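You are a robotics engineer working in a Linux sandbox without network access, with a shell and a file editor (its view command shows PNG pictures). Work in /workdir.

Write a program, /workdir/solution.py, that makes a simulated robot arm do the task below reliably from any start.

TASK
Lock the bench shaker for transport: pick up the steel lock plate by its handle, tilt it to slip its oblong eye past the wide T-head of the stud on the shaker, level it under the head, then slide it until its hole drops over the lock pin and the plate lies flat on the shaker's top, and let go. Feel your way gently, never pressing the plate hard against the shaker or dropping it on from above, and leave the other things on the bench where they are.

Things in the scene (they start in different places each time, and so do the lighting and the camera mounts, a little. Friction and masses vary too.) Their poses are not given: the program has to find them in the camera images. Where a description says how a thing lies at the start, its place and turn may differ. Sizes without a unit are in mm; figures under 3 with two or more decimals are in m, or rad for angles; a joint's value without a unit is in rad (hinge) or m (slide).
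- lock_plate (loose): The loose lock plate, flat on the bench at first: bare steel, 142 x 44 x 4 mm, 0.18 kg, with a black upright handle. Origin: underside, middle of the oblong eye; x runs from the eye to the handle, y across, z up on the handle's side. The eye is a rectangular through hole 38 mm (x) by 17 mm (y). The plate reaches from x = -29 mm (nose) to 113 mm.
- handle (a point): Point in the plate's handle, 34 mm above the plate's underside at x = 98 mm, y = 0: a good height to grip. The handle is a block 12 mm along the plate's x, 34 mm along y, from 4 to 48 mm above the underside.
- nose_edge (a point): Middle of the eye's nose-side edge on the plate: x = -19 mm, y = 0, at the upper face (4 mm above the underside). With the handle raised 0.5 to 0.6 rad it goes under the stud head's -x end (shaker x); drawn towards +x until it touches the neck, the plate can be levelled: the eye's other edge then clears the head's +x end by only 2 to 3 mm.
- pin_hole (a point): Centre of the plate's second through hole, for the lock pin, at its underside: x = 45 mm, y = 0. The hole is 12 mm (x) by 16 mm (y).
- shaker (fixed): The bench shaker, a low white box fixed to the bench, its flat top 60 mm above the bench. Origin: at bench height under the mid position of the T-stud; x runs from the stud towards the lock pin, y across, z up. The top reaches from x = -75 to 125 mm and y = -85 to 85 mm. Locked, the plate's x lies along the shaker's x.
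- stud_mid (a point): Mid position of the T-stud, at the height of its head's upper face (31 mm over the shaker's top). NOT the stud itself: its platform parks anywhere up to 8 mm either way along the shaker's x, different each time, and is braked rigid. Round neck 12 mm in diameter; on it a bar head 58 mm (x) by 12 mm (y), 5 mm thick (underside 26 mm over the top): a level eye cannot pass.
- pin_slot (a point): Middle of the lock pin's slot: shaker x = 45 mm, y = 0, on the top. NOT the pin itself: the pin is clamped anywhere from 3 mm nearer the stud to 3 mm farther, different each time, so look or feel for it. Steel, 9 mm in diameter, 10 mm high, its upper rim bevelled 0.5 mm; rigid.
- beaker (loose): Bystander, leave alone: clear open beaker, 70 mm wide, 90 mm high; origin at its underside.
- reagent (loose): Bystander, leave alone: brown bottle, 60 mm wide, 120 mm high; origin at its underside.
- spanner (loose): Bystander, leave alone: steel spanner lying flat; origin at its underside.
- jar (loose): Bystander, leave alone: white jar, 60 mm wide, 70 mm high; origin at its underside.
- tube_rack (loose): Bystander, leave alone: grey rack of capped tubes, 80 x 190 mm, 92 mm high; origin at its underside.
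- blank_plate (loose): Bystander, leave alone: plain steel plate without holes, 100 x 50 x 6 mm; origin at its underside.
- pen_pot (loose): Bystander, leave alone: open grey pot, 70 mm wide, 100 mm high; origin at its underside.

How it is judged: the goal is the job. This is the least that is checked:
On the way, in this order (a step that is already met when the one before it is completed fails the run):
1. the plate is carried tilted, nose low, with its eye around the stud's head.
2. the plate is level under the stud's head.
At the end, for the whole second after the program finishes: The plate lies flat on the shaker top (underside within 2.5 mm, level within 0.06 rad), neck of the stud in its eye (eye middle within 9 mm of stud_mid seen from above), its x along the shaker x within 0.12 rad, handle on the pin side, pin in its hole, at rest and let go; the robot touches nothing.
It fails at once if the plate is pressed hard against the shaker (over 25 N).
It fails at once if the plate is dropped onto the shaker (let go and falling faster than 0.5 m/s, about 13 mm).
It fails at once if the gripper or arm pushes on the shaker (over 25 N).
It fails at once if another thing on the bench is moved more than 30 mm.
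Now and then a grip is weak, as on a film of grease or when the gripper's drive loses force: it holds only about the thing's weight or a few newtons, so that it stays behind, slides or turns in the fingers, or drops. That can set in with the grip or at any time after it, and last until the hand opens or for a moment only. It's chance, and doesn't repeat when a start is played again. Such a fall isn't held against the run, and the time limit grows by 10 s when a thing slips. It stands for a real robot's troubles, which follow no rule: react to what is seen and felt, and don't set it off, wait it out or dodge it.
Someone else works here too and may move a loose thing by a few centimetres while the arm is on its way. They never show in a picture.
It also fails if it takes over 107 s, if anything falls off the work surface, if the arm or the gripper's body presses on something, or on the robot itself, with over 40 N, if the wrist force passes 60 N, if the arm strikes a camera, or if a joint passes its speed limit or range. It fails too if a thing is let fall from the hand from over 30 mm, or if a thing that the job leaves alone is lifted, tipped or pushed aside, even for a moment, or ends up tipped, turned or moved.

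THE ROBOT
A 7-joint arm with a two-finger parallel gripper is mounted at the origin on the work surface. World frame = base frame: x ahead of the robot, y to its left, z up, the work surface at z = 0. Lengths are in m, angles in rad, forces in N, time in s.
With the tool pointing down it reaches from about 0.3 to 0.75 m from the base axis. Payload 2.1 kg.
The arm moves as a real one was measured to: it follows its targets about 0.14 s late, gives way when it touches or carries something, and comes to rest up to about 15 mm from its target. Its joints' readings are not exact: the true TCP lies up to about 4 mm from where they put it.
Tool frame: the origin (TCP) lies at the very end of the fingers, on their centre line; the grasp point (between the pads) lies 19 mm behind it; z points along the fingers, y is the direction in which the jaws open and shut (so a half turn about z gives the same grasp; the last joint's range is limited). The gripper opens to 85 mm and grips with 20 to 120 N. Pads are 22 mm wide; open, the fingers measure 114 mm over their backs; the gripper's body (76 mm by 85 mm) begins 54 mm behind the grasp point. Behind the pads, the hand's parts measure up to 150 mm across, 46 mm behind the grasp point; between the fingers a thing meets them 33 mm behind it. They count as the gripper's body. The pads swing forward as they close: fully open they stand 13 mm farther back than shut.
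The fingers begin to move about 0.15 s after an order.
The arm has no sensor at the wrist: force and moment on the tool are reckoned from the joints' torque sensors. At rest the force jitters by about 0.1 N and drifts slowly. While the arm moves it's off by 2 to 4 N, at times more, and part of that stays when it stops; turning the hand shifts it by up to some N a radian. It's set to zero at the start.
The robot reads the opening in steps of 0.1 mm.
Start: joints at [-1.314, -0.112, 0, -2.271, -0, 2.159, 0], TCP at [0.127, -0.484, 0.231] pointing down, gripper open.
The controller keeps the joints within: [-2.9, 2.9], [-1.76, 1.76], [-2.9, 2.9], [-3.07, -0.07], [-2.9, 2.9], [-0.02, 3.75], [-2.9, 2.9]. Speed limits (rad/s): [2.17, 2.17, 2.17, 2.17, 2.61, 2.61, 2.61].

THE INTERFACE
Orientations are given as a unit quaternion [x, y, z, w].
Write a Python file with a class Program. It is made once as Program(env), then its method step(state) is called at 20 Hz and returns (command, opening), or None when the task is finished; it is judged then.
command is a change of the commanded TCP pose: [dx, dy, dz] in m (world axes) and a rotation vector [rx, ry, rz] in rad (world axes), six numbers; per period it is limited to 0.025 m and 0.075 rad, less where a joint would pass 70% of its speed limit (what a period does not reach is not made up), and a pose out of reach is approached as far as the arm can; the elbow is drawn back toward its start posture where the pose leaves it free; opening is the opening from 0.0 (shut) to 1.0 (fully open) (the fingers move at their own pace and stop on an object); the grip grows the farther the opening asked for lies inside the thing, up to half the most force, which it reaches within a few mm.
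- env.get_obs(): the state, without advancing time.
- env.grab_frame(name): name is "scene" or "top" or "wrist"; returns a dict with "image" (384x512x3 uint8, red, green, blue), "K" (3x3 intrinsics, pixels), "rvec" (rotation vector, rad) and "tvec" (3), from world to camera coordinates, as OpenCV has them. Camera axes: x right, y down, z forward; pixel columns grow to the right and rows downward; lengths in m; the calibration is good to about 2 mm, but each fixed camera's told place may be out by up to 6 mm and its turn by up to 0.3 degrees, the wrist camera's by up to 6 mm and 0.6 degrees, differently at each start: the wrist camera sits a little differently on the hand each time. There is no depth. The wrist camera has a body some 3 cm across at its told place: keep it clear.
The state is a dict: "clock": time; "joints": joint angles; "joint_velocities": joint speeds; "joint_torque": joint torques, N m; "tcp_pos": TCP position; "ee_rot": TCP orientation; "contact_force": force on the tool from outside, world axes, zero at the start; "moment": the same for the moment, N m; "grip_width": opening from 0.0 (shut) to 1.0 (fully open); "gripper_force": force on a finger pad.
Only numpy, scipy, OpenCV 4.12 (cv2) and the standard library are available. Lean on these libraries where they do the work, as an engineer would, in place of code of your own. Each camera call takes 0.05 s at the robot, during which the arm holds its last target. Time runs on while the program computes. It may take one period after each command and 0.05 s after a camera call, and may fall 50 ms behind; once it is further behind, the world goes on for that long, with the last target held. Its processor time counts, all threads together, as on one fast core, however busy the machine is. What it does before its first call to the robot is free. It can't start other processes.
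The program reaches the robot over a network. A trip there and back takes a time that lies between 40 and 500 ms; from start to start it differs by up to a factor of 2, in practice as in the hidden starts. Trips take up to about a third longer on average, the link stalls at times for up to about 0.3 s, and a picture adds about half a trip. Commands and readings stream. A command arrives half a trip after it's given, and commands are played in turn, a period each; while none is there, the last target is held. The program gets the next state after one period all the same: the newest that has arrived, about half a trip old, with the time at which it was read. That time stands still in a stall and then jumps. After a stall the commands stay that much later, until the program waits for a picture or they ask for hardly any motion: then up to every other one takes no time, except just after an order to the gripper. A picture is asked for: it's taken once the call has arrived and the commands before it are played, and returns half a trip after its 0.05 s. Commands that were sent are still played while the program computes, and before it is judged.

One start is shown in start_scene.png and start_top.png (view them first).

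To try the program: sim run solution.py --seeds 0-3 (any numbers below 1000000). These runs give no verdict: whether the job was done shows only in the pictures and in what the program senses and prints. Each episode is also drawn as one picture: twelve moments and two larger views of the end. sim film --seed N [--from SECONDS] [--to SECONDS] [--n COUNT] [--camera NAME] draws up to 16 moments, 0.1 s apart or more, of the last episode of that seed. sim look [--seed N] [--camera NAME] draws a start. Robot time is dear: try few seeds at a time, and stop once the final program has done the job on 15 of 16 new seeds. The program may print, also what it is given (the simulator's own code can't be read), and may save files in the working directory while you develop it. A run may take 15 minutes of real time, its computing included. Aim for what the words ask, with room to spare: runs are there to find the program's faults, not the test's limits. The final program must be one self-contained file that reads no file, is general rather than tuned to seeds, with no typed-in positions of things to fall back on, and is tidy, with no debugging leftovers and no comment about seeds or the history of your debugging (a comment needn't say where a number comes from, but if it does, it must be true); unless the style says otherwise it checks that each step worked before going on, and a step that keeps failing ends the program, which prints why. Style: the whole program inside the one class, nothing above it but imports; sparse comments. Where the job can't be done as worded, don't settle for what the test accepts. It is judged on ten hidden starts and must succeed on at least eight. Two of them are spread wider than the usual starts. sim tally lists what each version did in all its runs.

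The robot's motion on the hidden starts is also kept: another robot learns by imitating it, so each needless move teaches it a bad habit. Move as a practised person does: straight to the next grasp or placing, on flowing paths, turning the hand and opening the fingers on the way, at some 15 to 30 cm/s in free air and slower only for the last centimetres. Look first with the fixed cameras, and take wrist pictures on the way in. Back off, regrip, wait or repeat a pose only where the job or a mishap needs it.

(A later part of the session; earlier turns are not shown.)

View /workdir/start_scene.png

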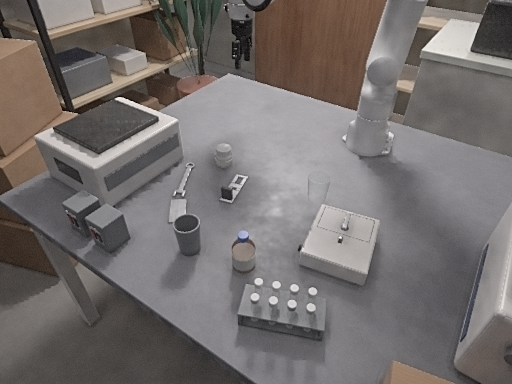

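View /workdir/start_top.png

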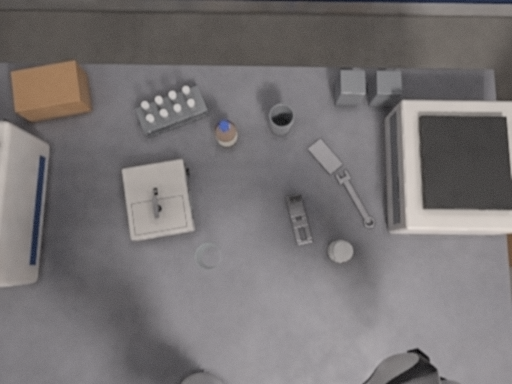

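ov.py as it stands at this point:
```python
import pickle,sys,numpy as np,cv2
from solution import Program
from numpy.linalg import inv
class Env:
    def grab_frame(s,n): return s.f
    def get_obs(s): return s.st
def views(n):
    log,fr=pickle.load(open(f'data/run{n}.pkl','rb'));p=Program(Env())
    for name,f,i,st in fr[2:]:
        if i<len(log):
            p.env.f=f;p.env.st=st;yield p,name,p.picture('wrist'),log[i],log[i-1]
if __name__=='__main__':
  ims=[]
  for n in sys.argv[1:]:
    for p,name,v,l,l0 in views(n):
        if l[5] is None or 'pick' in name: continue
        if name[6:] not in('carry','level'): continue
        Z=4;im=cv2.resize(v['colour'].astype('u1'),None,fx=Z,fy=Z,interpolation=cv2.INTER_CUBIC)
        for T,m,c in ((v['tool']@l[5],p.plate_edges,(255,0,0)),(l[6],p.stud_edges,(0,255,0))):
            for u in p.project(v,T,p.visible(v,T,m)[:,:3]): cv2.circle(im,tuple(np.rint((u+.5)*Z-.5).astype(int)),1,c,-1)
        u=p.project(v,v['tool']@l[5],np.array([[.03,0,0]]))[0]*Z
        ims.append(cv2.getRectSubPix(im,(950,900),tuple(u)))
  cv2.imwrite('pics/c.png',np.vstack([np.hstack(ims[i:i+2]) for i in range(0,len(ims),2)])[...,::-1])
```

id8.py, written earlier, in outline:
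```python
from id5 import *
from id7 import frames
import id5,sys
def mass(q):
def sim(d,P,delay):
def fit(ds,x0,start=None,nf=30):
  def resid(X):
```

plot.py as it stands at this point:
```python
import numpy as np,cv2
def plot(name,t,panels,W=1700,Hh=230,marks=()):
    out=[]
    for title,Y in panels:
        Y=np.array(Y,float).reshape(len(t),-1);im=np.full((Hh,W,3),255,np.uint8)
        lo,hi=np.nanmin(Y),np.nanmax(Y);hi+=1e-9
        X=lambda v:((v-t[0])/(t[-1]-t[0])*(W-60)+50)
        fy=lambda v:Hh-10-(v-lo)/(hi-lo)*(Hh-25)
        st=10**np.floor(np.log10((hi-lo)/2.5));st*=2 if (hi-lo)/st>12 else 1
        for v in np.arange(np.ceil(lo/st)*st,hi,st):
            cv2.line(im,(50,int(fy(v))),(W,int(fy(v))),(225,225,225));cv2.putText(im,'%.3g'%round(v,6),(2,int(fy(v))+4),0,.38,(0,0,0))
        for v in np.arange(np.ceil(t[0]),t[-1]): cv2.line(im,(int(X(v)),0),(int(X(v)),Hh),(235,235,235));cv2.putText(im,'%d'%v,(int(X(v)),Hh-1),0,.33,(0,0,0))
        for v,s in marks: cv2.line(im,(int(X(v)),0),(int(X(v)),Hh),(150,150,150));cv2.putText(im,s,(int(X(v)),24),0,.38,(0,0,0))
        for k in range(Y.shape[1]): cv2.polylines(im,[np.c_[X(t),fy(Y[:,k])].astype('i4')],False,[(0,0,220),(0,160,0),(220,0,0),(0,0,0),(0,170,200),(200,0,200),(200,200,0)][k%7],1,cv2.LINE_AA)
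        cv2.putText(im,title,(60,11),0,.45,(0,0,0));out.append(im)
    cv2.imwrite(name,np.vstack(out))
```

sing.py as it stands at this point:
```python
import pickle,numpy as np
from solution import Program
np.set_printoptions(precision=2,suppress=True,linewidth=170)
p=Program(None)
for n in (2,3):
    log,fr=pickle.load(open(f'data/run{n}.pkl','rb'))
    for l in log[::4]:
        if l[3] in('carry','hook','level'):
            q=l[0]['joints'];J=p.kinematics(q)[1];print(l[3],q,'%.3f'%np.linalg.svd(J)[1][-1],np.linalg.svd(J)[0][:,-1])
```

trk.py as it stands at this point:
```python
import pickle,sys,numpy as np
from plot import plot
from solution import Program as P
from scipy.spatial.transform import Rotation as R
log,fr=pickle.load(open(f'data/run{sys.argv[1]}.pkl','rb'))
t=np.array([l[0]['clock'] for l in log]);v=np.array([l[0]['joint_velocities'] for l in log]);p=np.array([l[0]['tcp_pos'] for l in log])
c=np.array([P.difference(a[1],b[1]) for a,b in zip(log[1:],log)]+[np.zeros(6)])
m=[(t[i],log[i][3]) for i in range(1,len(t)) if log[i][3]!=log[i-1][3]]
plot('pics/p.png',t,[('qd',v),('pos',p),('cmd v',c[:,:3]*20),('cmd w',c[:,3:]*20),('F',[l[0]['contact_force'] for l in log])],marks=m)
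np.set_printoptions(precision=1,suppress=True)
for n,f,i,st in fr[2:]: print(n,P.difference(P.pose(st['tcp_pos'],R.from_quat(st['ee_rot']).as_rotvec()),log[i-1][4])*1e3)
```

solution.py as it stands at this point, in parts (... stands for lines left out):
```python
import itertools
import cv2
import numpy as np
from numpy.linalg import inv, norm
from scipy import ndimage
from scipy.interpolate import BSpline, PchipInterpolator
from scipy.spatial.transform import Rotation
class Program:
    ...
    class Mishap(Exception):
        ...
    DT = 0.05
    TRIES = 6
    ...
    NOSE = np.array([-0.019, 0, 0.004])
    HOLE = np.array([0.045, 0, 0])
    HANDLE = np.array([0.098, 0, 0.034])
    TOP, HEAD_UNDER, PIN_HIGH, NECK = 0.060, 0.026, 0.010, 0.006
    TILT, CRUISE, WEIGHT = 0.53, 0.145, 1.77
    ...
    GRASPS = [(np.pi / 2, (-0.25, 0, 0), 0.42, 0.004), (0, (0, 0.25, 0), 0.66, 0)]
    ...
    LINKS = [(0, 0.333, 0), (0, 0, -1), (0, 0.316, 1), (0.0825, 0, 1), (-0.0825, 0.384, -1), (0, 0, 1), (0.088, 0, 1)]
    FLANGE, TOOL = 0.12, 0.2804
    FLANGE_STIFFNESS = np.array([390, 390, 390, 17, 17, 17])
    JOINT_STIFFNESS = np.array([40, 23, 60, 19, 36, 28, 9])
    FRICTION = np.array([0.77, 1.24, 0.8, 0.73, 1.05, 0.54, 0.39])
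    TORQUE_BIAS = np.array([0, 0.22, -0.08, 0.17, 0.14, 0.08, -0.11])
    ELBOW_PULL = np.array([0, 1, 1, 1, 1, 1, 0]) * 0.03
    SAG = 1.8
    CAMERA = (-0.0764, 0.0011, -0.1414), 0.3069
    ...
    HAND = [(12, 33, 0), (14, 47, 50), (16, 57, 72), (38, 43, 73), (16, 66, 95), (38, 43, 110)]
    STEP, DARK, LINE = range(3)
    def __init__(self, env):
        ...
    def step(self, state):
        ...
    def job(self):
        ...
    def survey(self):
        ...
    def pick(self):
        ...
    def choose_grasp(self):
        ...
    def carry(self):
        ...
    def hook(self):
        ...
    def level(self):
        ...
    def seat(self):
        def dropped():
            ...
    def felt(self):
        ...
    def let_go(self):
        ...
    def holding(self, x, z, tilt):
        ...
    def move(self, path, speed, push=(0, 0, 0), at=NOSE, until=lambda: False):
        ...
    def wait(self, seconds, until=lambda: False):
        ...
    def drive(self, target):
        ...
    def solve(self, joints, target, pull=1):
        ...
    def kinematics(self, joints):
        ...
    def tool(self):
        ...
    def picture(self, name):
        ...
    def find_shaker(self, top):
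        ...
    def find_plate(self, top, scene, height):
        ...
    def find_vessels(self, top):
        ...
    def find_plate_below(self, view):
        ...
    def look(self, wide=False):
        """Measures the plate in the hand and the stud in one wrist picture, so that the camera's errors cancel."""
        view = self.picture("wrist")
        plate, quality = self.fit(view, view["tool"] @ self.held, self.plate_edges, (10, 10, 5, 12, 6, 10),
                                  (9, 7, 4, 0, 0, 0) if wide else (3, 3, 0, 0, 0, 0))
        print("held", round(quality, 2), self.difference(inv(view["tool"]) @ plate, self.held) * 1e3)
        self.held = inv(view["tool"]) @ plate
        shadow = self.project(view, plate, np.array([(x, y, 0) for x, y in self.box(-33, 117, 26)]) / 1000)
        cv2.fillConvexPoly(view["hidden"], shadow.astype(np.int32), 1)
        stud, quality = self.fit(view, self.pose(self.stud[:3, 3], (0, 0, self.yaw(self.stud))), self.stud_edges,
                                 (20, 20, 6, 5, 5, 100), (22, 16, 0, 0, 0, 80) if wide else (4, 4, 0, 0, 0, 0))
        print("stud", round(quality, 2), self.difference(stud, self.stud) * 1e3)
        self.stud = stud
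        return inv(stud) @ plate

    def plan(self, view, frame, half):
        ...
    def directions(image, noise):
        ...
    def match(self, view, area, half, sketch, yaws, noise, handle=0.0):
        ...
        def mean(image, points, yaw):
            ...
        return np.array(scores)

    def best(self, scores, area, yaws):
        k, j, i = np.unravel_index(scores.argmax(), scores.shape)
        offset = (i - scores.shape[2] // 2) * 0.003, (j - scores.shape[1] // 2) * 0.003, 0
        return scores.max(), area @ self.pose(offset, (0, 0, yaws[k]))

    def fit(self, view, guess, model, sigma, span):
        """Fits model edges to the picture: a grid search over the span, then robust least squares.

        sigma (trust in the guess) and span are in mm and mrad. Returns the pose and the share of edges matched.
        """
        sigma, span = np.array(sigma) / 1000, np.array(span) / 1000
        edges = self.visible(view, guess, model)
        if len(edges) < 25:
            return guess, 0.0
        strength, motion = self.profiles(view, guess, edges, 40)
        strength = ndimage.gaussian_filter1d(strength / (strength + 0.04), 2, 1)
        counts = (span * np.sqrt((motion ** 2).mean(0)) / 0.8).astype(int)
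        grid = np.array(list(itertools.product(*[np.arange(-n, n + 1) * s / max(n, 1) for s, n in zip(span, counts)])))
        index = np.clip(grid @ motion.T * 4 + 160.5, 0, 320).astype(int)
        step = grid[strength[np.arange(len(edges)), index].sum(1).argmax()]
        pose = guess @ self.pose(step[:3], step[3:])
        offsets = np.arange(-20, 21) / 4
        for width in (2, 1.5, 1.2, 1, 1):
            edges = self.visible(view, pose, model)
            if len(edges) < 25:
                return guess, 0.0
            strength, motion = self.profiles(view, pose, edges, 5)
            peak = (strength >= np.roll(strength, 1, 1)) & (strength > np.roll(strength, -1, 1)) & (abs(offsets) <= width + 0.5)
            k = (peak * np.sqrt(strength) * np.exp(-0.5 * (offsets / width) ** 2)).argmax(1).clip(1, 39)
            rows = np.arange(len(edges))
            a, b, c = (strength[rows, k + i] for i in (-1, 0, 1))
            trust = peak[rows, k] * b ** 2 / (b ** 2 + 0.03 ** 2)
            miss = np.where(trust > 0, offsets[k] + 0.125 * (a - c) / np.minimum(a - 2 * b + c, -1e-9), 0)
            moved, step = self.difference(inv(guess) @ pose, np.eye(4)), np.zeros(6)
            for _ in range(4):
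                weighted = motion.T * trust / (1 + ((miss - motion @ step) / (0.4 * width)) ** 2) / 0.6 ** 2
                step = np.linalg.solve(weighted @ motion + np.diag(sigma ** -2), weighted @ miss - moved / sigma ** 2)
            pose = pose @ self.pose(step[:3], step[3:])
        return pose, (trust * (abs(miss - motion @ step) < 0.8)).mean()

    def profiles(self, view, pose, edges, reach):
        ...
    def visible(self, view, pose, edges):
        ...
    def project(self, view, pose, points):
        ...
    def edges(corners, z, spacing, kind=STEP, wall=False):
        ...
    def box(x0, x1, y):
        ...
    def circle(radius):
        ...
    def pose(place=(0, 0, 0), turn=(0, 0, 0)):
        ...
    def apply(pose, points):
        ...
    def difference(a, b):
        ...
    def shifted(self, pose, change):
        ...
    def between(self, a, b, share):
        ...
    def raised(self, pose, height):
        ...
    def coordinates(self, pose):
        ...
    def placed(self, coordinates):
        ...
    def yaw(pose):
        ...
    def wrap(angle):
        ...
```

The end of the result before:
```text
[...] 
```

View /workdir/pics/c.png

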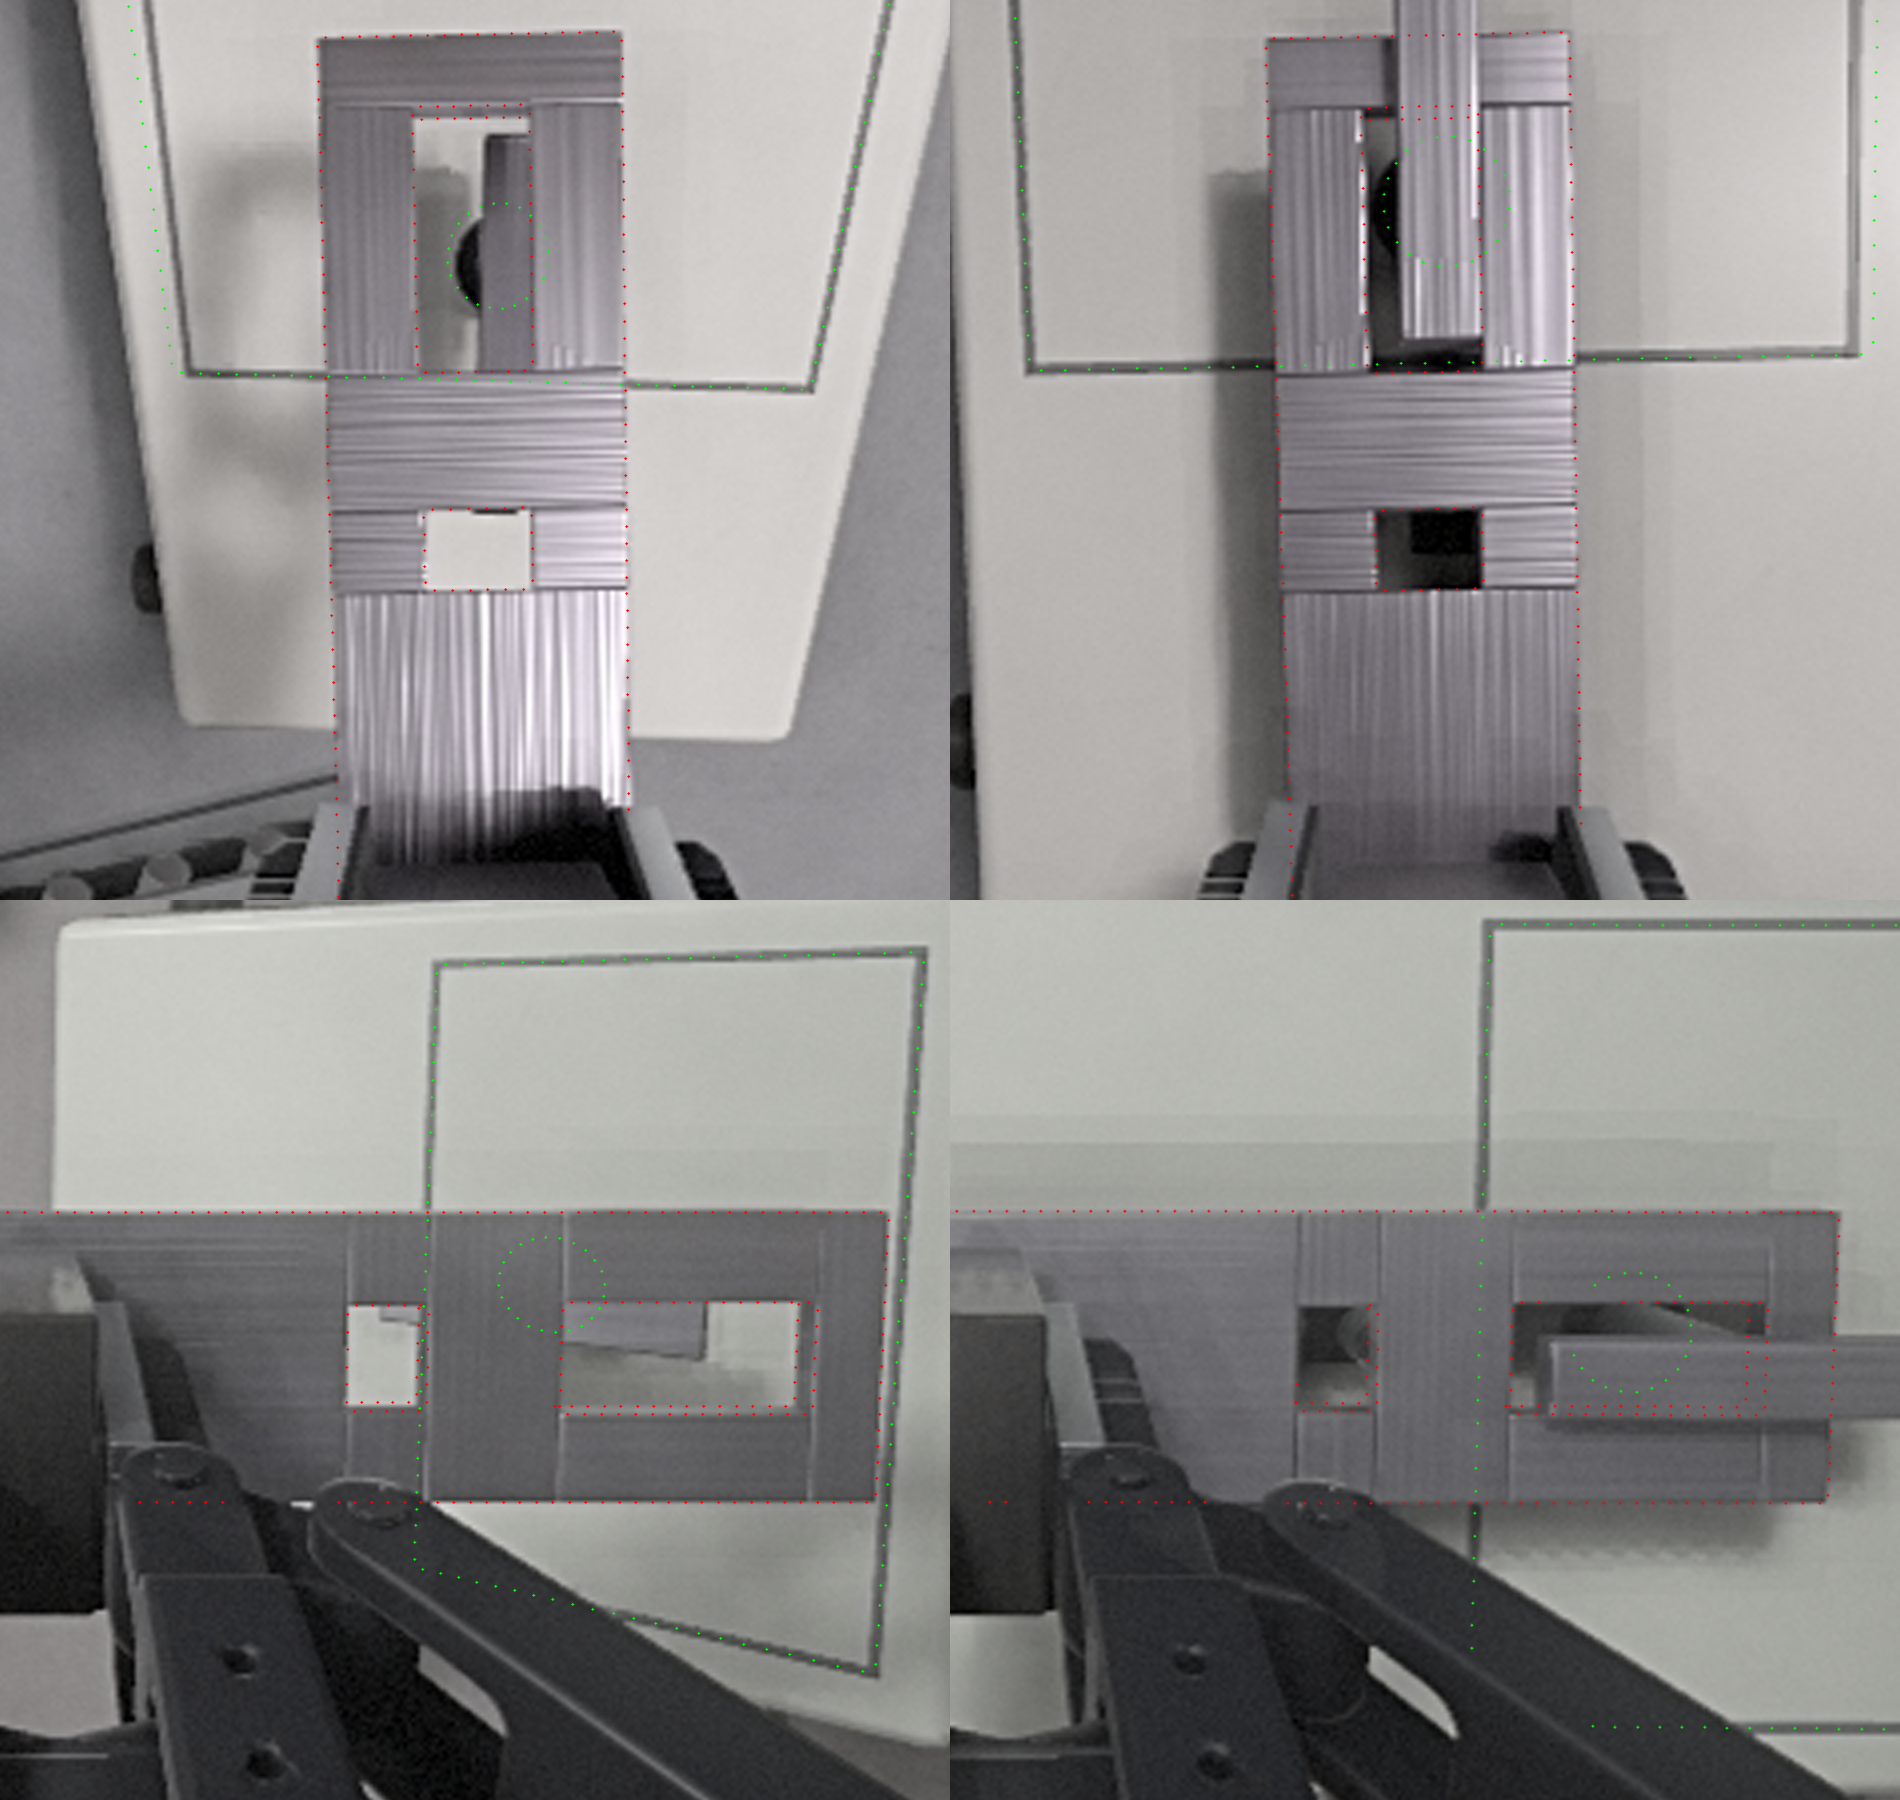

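```bash
cd /workdir; python3 - <<'E'
t=open('solution.py').read()
t=t.replace("def fit(self, view, guess, model, sigma, span):","def fit(self, view, guess, model, sigma, span, coarse=1.0):")
t=t.replace("strength / (strength + 0.04), 2, 1)","strength / (strength + 0.04), 2.5 * coarse, 1)").replace(".mean(0)) / 0.8).astype(int)",".mean(0)) / coarse).astype(int)")
t=t.replace('''        offsets = np.arange(-20, 21) / 4
        for width in (2, 1.5, 1.2, 1, 1):''','''        offsets = np.arange(-28, 29) / 4
        for width in np.geomspace(2 * coarse, 1, 5):''').replace("pose, edges, 5)","pose, edges, 7)").replace("clip(1, 39)","clip(1, 55)")
t=t.replace("(22, 16, 0, 0, 0, 80) if wide else (4, 4, 0, 0, 0, 0))","(22, 18, 10, 0, 0, 90) if wide else (5, 5, 0, 0, 0, 0), 2.5)")
t=t.replace("        return pose, (trust","        self.dbg = edges, miss - motion @ step, trust\n        return pose, (trust")
open('solution.py','w').write(t)
E
cat > cal.py <<'E'
from ov import *
from scipy.optimize import least_squares
from scipy.sparse import lil_matrix
np.set_printoptions(precision=2,suppress=True,linewidth=170)
obs=[]
for n in (2,3,4,5,6,8,9,12,14,19):
    for p,name,v,l,l0 in views(n):
        if l[5] is None or 'pick' in name and 0: continue
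        if l0[5] is None: continue
        P,q=p.fit(v,v['tool']@l[5],p.plate_edges,(10,10,5,12,6,10),(3,3,3,0,0,0));d1=p.dbg
        sh=p.project(v,P,np.array([(x,y,0) for x,y in p.box(-33,117,26)])/1000);cv2.fillConvexPoly(v['hidden'],sh.astype('i4'),1)
        S,q2=p.fit(v,p.pose(l[6][:3,3],(0,0,p.yaw(l[6]))),p.stud_edges,(20,20,6,5,5,100),(8,8,10,0,0,0),2.5);d2=p.dbg
        X=inv(S)@P;print(n,name,'%.2f %.2f'%(q,q2),p.apply(X,p.NOSE)*1e3,p.difference(X,np.eye(4))[3:]*1e3,'rms %.2f'%d2[1][d2[2]>.3].std(),'Sz %.1f'%(S[2,3]*1e3))
        for k,T,(m,e,w) in ((0,P,d1),(1,S,d2)):
            u=p.project(v,T,m[:,:3]);a=p.project(v,T,m[:,:3]+1e-4*m[:,3:6])-u;a/=np.linalg.norm(a,axis=1)[:,None];nn=a[:,::-1]*(-1,1);g=(w>.3)&(abs(e)<1.2)
            obs.append(dict(k=k,n=n,name=name,T=T,C=v['T'],K=v['K'],m=m[g],u=(u+nn*e[:,None])[g],nn=nn[g]))
pickle.dump(obs,open('data/obs.pkl','wb'))
E
python3 cal.py
cat > cal2.py <<'E'
import pickle,numpy as np
from solution import Program as P
from scipy.optimize import least_squares
np.set_printoptions(precision=4,suppress=True,linewidth=170)
obs=pickle.load(open('data/obs.pkl','rb'))
def res(g,k):
    out=[]
    for o in obs:
        if o['k']!=k: continue
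        m=o['m'].copy();X=m[:,:3]
        if k==1:
            line=m[:,6]==2;X[line&(abs(X[:,0]+.06)<1e-5),0]+=g[3]/1e3
        else: X[:,:2]+=m[:,[4,3]]*(1,-1)*np.where(m[:,7:8]==0,g[3],g[4])/1e3
        def r(d):
            c=P.apply(o['C']@o['T']@P.pose(d[:3],d[3:]),X);x=c[:,:2]/c[:,2:];r2=(x**2).sum(1)[:,None];x=x*(1+g[0]*r2+g[2]*r2**2)*(1+g[1])
            return np.r_[((x*o['K'][0,0]+o['K'][:2,2]-o['u'])*o['nn']).sum(1),d[3:5]/.02]
        r0=r(np.zeros(6));J=np.array([(r(e*1e-5)-r0)/1e-5 for e in np.eye(6)]).T
        out.append(r0-J@np.linalg.lstsq(J,r0,rcond=None)[0])
    return np.concatenate(out)
for k in (1,0):
  for free in ([3],[0,3],[0,1,3],[0,1,2,3]):
    free=free+[4]*(k==0)
    def f(x): g=np.zeros(5);g[free]=x;return res(g,k)
    s=least_squares(f,np.zeros(len(free)),loss='soft_l1',f_scale=.3,diff_step=1e-3);print(k,free,s.x,f(s.x*0).std(),s.fun.std())
E
python3 cal2.py
```

```text
2 wrist:carry 0.89 0.99 [-39.42  -2.49  61.72] [ -14.46 -517.28   15.95] rms 0.20 Sz 59.1
2 wrist:hook 0.78 0.96 [-6.56 -0.94 26.61] [  -5.71 -531.2     1.01] rms 0.23 Sz 59.3
2 wrist:level 0.79 0.89 [-5.16 -1.77 26.  ] [-3.73 -1.79 -5.21] rms 0.47 Sz 56.7
3 wrist:carry 0.96 0.98 [-33.23  -7.51  62.56] [ -10.22 -530.71  -35.  ] rms 0.16 Sz 59.4
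3 wrist:hook 0.88 0.98 [-6.49 -1.14 26.05] [  -0.84 -534.27    0.72] rms 0.17 Sz 59.4
3 wrist:level 0.80 0.98 [-4.6  -1.64 26.36] [ 10.02 -14.17   4.03] rms 0.10 Sz 59.4
4 wrist:carry 0.74 0.98 [-41.8   -5.42  64.3 ] [   4.29 -525.57  -17.2 ] rms 0.15 Sz 53.9
4 wrist:hook 0.78 0.98 [-6.45 -2.04 25.13] [   0.44 -521.82    7.86] rms 0.17 Sz 54.0
4 wrist:level 0.72 0.98 [-5.41 -2.01 25.23] [-6.7  -8.16 -1.93] rms 0.16 Sz 53.2
5 wrist:carry 0.84 0.99 [-36.05  -8.94  65.41] [   1.3  -523.09   44.22] rms 0.09 Sz 55.1
5 wrist:hook 0.74 0.98 [-10.32  -2.97  27.05] [   1.75 -524.37   -4.58] rms 0.14 Sz 55.2
5 wrist:level 0.82 0.86 [-8.52  3.86  9.65] [-26.42  -3.29   8.14] rms 0.37 Sz 72.3
6 wrist:carry 0.81 0.98 [-42.19 -11.48  57.97] [   5.35 -515.14   56.94] rms 0.14 Sz 62.5
6 wrist:hook 0.77 0.98 [-6.38 -2.43 24.06] [  -9.61 -523.      2.23] rms 0.18 Sz 62.6
6 wrist:level 0.80 0.97 [-5.9  -2.62 23.55] [-23.25  -6.58   0.22] rms 0.23 Sz 61.9
8 wrist:carry 0.84 0.78 [-35.22 -12.34  64.52] [   6.52 -527.73  -17.88] rms 0.55 Sz 59.9
8 wrist:hook 0.74 0.70 [-6.11 -2.07 25.41] [  -5.76 -527.33   -6.06] rms 0.46 Sz 60.4
8 wrist:level 0.79 0.82 [-5.16 -2.43 25.21] [ 7.6  -9.02  0.9 ] rms 0.45 Sz 59.3
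9 wrist:carry 0.84 0.73 [-37.49  -2.73  61.6 ] [  14.83 -528.28   -9.2 ] rms 0.56 Sz 57.3
9 wrist:hook 0.86 0.67 [-6.72 -0.5  27.05] [ -10.55 -532.87   -0.91] rms 0.54 Sz 56.5
9 wrist:level 0.71 0.72 [-4.23 -1.27 27.07] [-38.99  -8.32   5.61] rms 0.57 Sz 57.8
12 wrist:carry 0.83 0.86 [-31.67  -5.13  61.44] [  13.69 -536.82    0.58] rms 0.29 Sz 60.9
12 wrist:hook 0.79 0.71 [-6.42 -2.75 27.57] [  11.07 -534.54    3.84] rms 0.36 Sz 59.7
12 wrist:level 0.64 0.88 [-3.57 -3.22 25.79] [-16.19 -12.86  20.29] rms 0.25 Sz 60.5
14 wrist:carry 0.89 0.86 [-40.25  -5.13  64.36] [   7.71 -526.85   14.56] rms 0.33 Sz 57.0
14 wrist:hook 0.80 0.75 [-6.67 -0.9  25.35] [  13.18 -532.27    3.03] rms 0.38 Sz 56.9
14 wrist:level 0.68 0.82 [-4.57 -2.28 26.24] [-2.19 -9.82  1.6 ] rms 0.21 Sz 57.3
19 wrist:carry 0.87 0.89 [-41.73  -5.16  64.83] [   7.14 -528.9    -1.55] rms 0.27 Sz 58.7
19 wrist:hook 0.82 0.94 [-6.25 -2.74 25.96] [   9.88 -533.12  -17.4 ] rms 0.38 Sz 58.7
19 wrist:level 0.70 0.92 [-4.52 -2.39 26.38] [-9.11  1.84 -4.  ] rms 0.38 Sz 56.8
1 [3] [-0.0288] 0.27347790321245913 0.27338735623448973
1 [0, 3] [ 0.     -0.0289] 0.27347790321245913 0.27338696653711153
1 [0, 1, 3] [-0.0006  0.0011 -0.0717] 0.27347790321245913 0.27336322237459154
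1 [0, 1, 2, 3] [-0.0095 -0.0031  0.0058 -0.1368] 0.27347790321245913 0.2727242800745178
0 [3, 4] [ 0.0007 -0.1115] 0.4086610824427289 0.40573852877379313
0 [0, 3, 4] [ 0.0021  0.0011 -0.1196] 0.4086610824427289 0.4055144750886438
0 [0, 1, 3, 4] [ 0.0013 -0.0319  0.0009 -0.1594] 0.4086610824427289 0.40509952256656107
0 [0, 1, 2, 3, 4] [-0.0003 -0.0315  0.0017  0.0006 -0.1598] 0.4086610824427289 0.4050150522600075
```

```bash
cd /workdir; cat > ov2.py <<'E'
from ov import *
ims=[]
for n in (8,9,3,14):
    for p,name,v,l,l0 in views(n):
        if name[6:]!='carry': continue
        c=dict(v);c['log']=v['colour'].astype('u1')
        cells=np.array([[.0002,0,-.08],[0,.0002,-.09],[0,0,0],[0,0,1]])
        im=cv2.warpPerspective(c['log'],v['K']@(v['T']@l[6])[:3]@cells,(900,900),flags=cv2.INTER_CUBIC|cv2.WARP_INVERSE_MAP)
        for x in p.stud_edges: cv2.circle(im,(int((x[0]+.08)/.0002),int((x[1]+.09)/.0002)),1,(0,255,0),-1)
        ims.append(im)
cv2.imwrite('pics/c.png',np.vstack([np.hstack(ims[i:i+2]) for i in range(0,len(ims),2)])[...,::-1])
E
python3 ov2.py
```

View /workdir/pics/c.png

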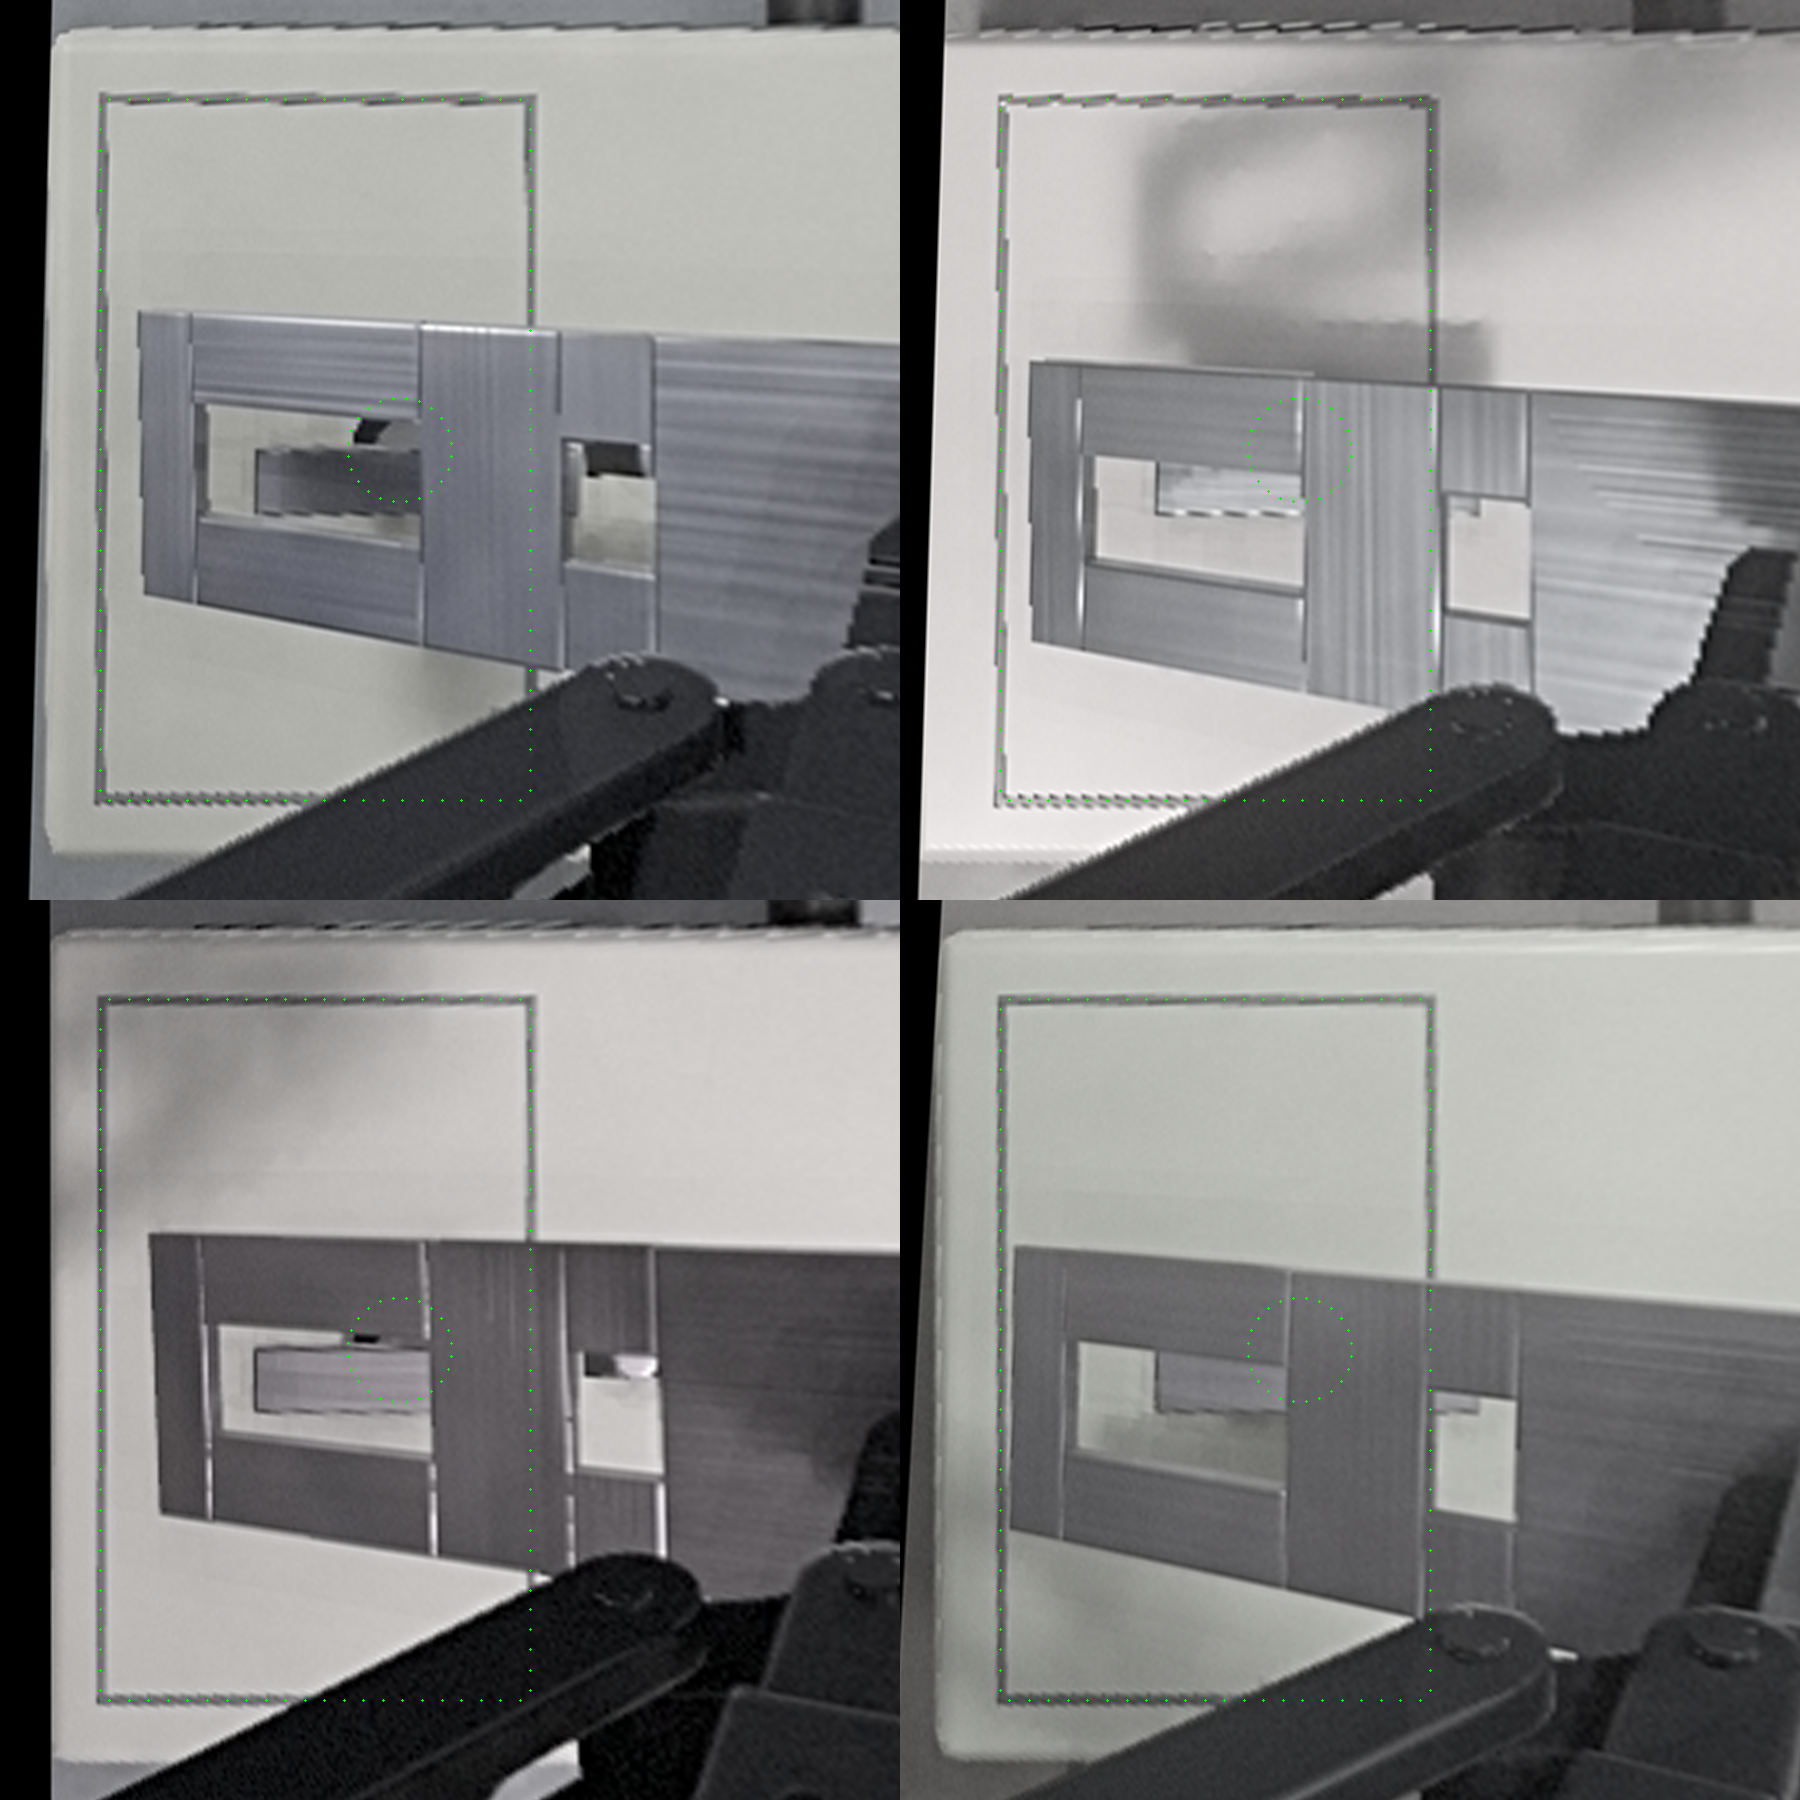

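```bash
cd /workdir; cat > offsim.py <<'E'
import pickle,numpy as np,sys
from numpy.linalg import inv
import importlib
from id8 import mass
from plot import plot
def replay(P,n,log=None):
    log,fr=pickle.load(open(f'data/run{n}.pkl','rb'));p=P(None);pics={i for _,_,i,_ in fr}
    p.state=log[0][0];p.script=None;p.job=lambda:iter([]);p.step(log[0][0])
    q=p.home.copy();qd=q.copy();v=np.zeros(7);h=.05;out=[];f=np.array([.77,1.24,.8,.73,1.05,.54,.39])
    for i,l in enumerate(log):
        if l[3]=='level': break
        p.held=l[5];p.push=l[7]*0;p.stud=l[6];p.drive(l[4])
        qd=p.solve(qd,p.sent)[0];qd=p.solve(qd,p.sent,0)[0]
        for rep in range(11 if i+1 in pics else 1):
            T,J=p.kinematics(q);Jb=J.copy();Jb[:3]-=np.cross(J[3:].T,T[:3,2]*.16).T
            K=Jb.T*np.array([390]*3+[17]*3)@Jb+np.diag([40,23,60,19,36,28,9]);C=Jb.T*np.array([36]*3+[2.4]*3)@Jb+.67*np.diag([4,6,5,5,3,2,1]);M=.92*mass(q)+.065*np.eye(7)
            w=np.array([0,0,-1.8,0,0,0])
            if p.held is not None: w=w+np.r_[0,0,-1.77,np.cross(T[:3,:3]@p.apply(p.held,(.055,0,.005)),(0,0,-1.77))]
            b=K@(qd-q)+J.T@w+np.array([0,.22,-.08,.17,.14,.08,-.11])+M@v/h/h;A=K*.5+C/h+M/h/h
            for it in range(30):
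                for j in range(7):
                    g=b[j]-A[j]@v+A[j,j]*v[j];v[j]=np.sign(g)*max(abs(g)-f[j],0)/A[j,j]
            q=q+v
        if l[3]=='hook':
            X=lambda T:p.apply(inv(l[6])@T@l[5],p.NOSE)*1e3
            out.append(np.r_[X(p.kinematics(q)[0]),X(l[4]),X(p.pose(l[0]['tcp_pos'],__import__('scipy').spatial.transform.Rotation.from_quat(l[0]['ee_rot']).as_rotvec())),p.slide,v*20,(p.joints-q)*1e3])
    return np.array(out)
if __name__=='__main__':
    from solution import Program
    pan=[]
    for n in (6,8,9,12,14,19):
        o=replay(Program,n)[:40];pan.append((f'{n}: y model red, target green, real(late) blue',np.clip(o[:,[1,4,7]],-5,3)))
        k=np.argmax(o[:,2]<32);k2=np.argmax(o[:,8]<32);print(n,'entry y model %.1f real %.1f'%(o[k,1],o[k2,7]),np.round(o[k,9:16],1),np.round(o[k,16:23],2))
    plot('pics/p.png',np.arange(40)*.05,pan,Hh=150,W=900)
E
OMP_NUM_THREADS=1 python3 offsim.py
```

View /workdir/pics/p.png

```text
6 entry y model -0.0 real -0.7 [ 1.  1. -1. -1. -1.  1.  1.] [ 0.08  0.11 -0.09 -0.01 -0.05  0.11  0.05]
8 entry y model -0.1 real -1.1 [ 1.  1. -1.  1. -1.  1.  1.] [ 0.11  0.11 -0.13  0.02 -0.16  0.06  0.16]
9 entry y model -0.2 real -0.8 [ 1.  1. -1.  1. -1.  1.  1.] [ 0.1   0.11 -0.12  0.03 -0.17  0.06  0.17]
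12 entry y model -0.6 real -1.4 [ 1.   1.  -1.   0.2 -1.   1.   1. ] [ 0.08  0.1  -0.1   0.   -0.08  0.08  0.09]
14 entry y model -0.2 real -0.6 [ 1.  1. -1.  1. -1.  1.  1.] [ 0.1   0.11 -0.13  0.03 -0.19  0.06  0.2 ]
19 entry y model -0.3 real -2.1 [ 1.   1.  -1.  -0.1 -1.   1.   1. ] [ 0.11  0.09 -0.13 -0.   -0.06  0.08  0.08]
```

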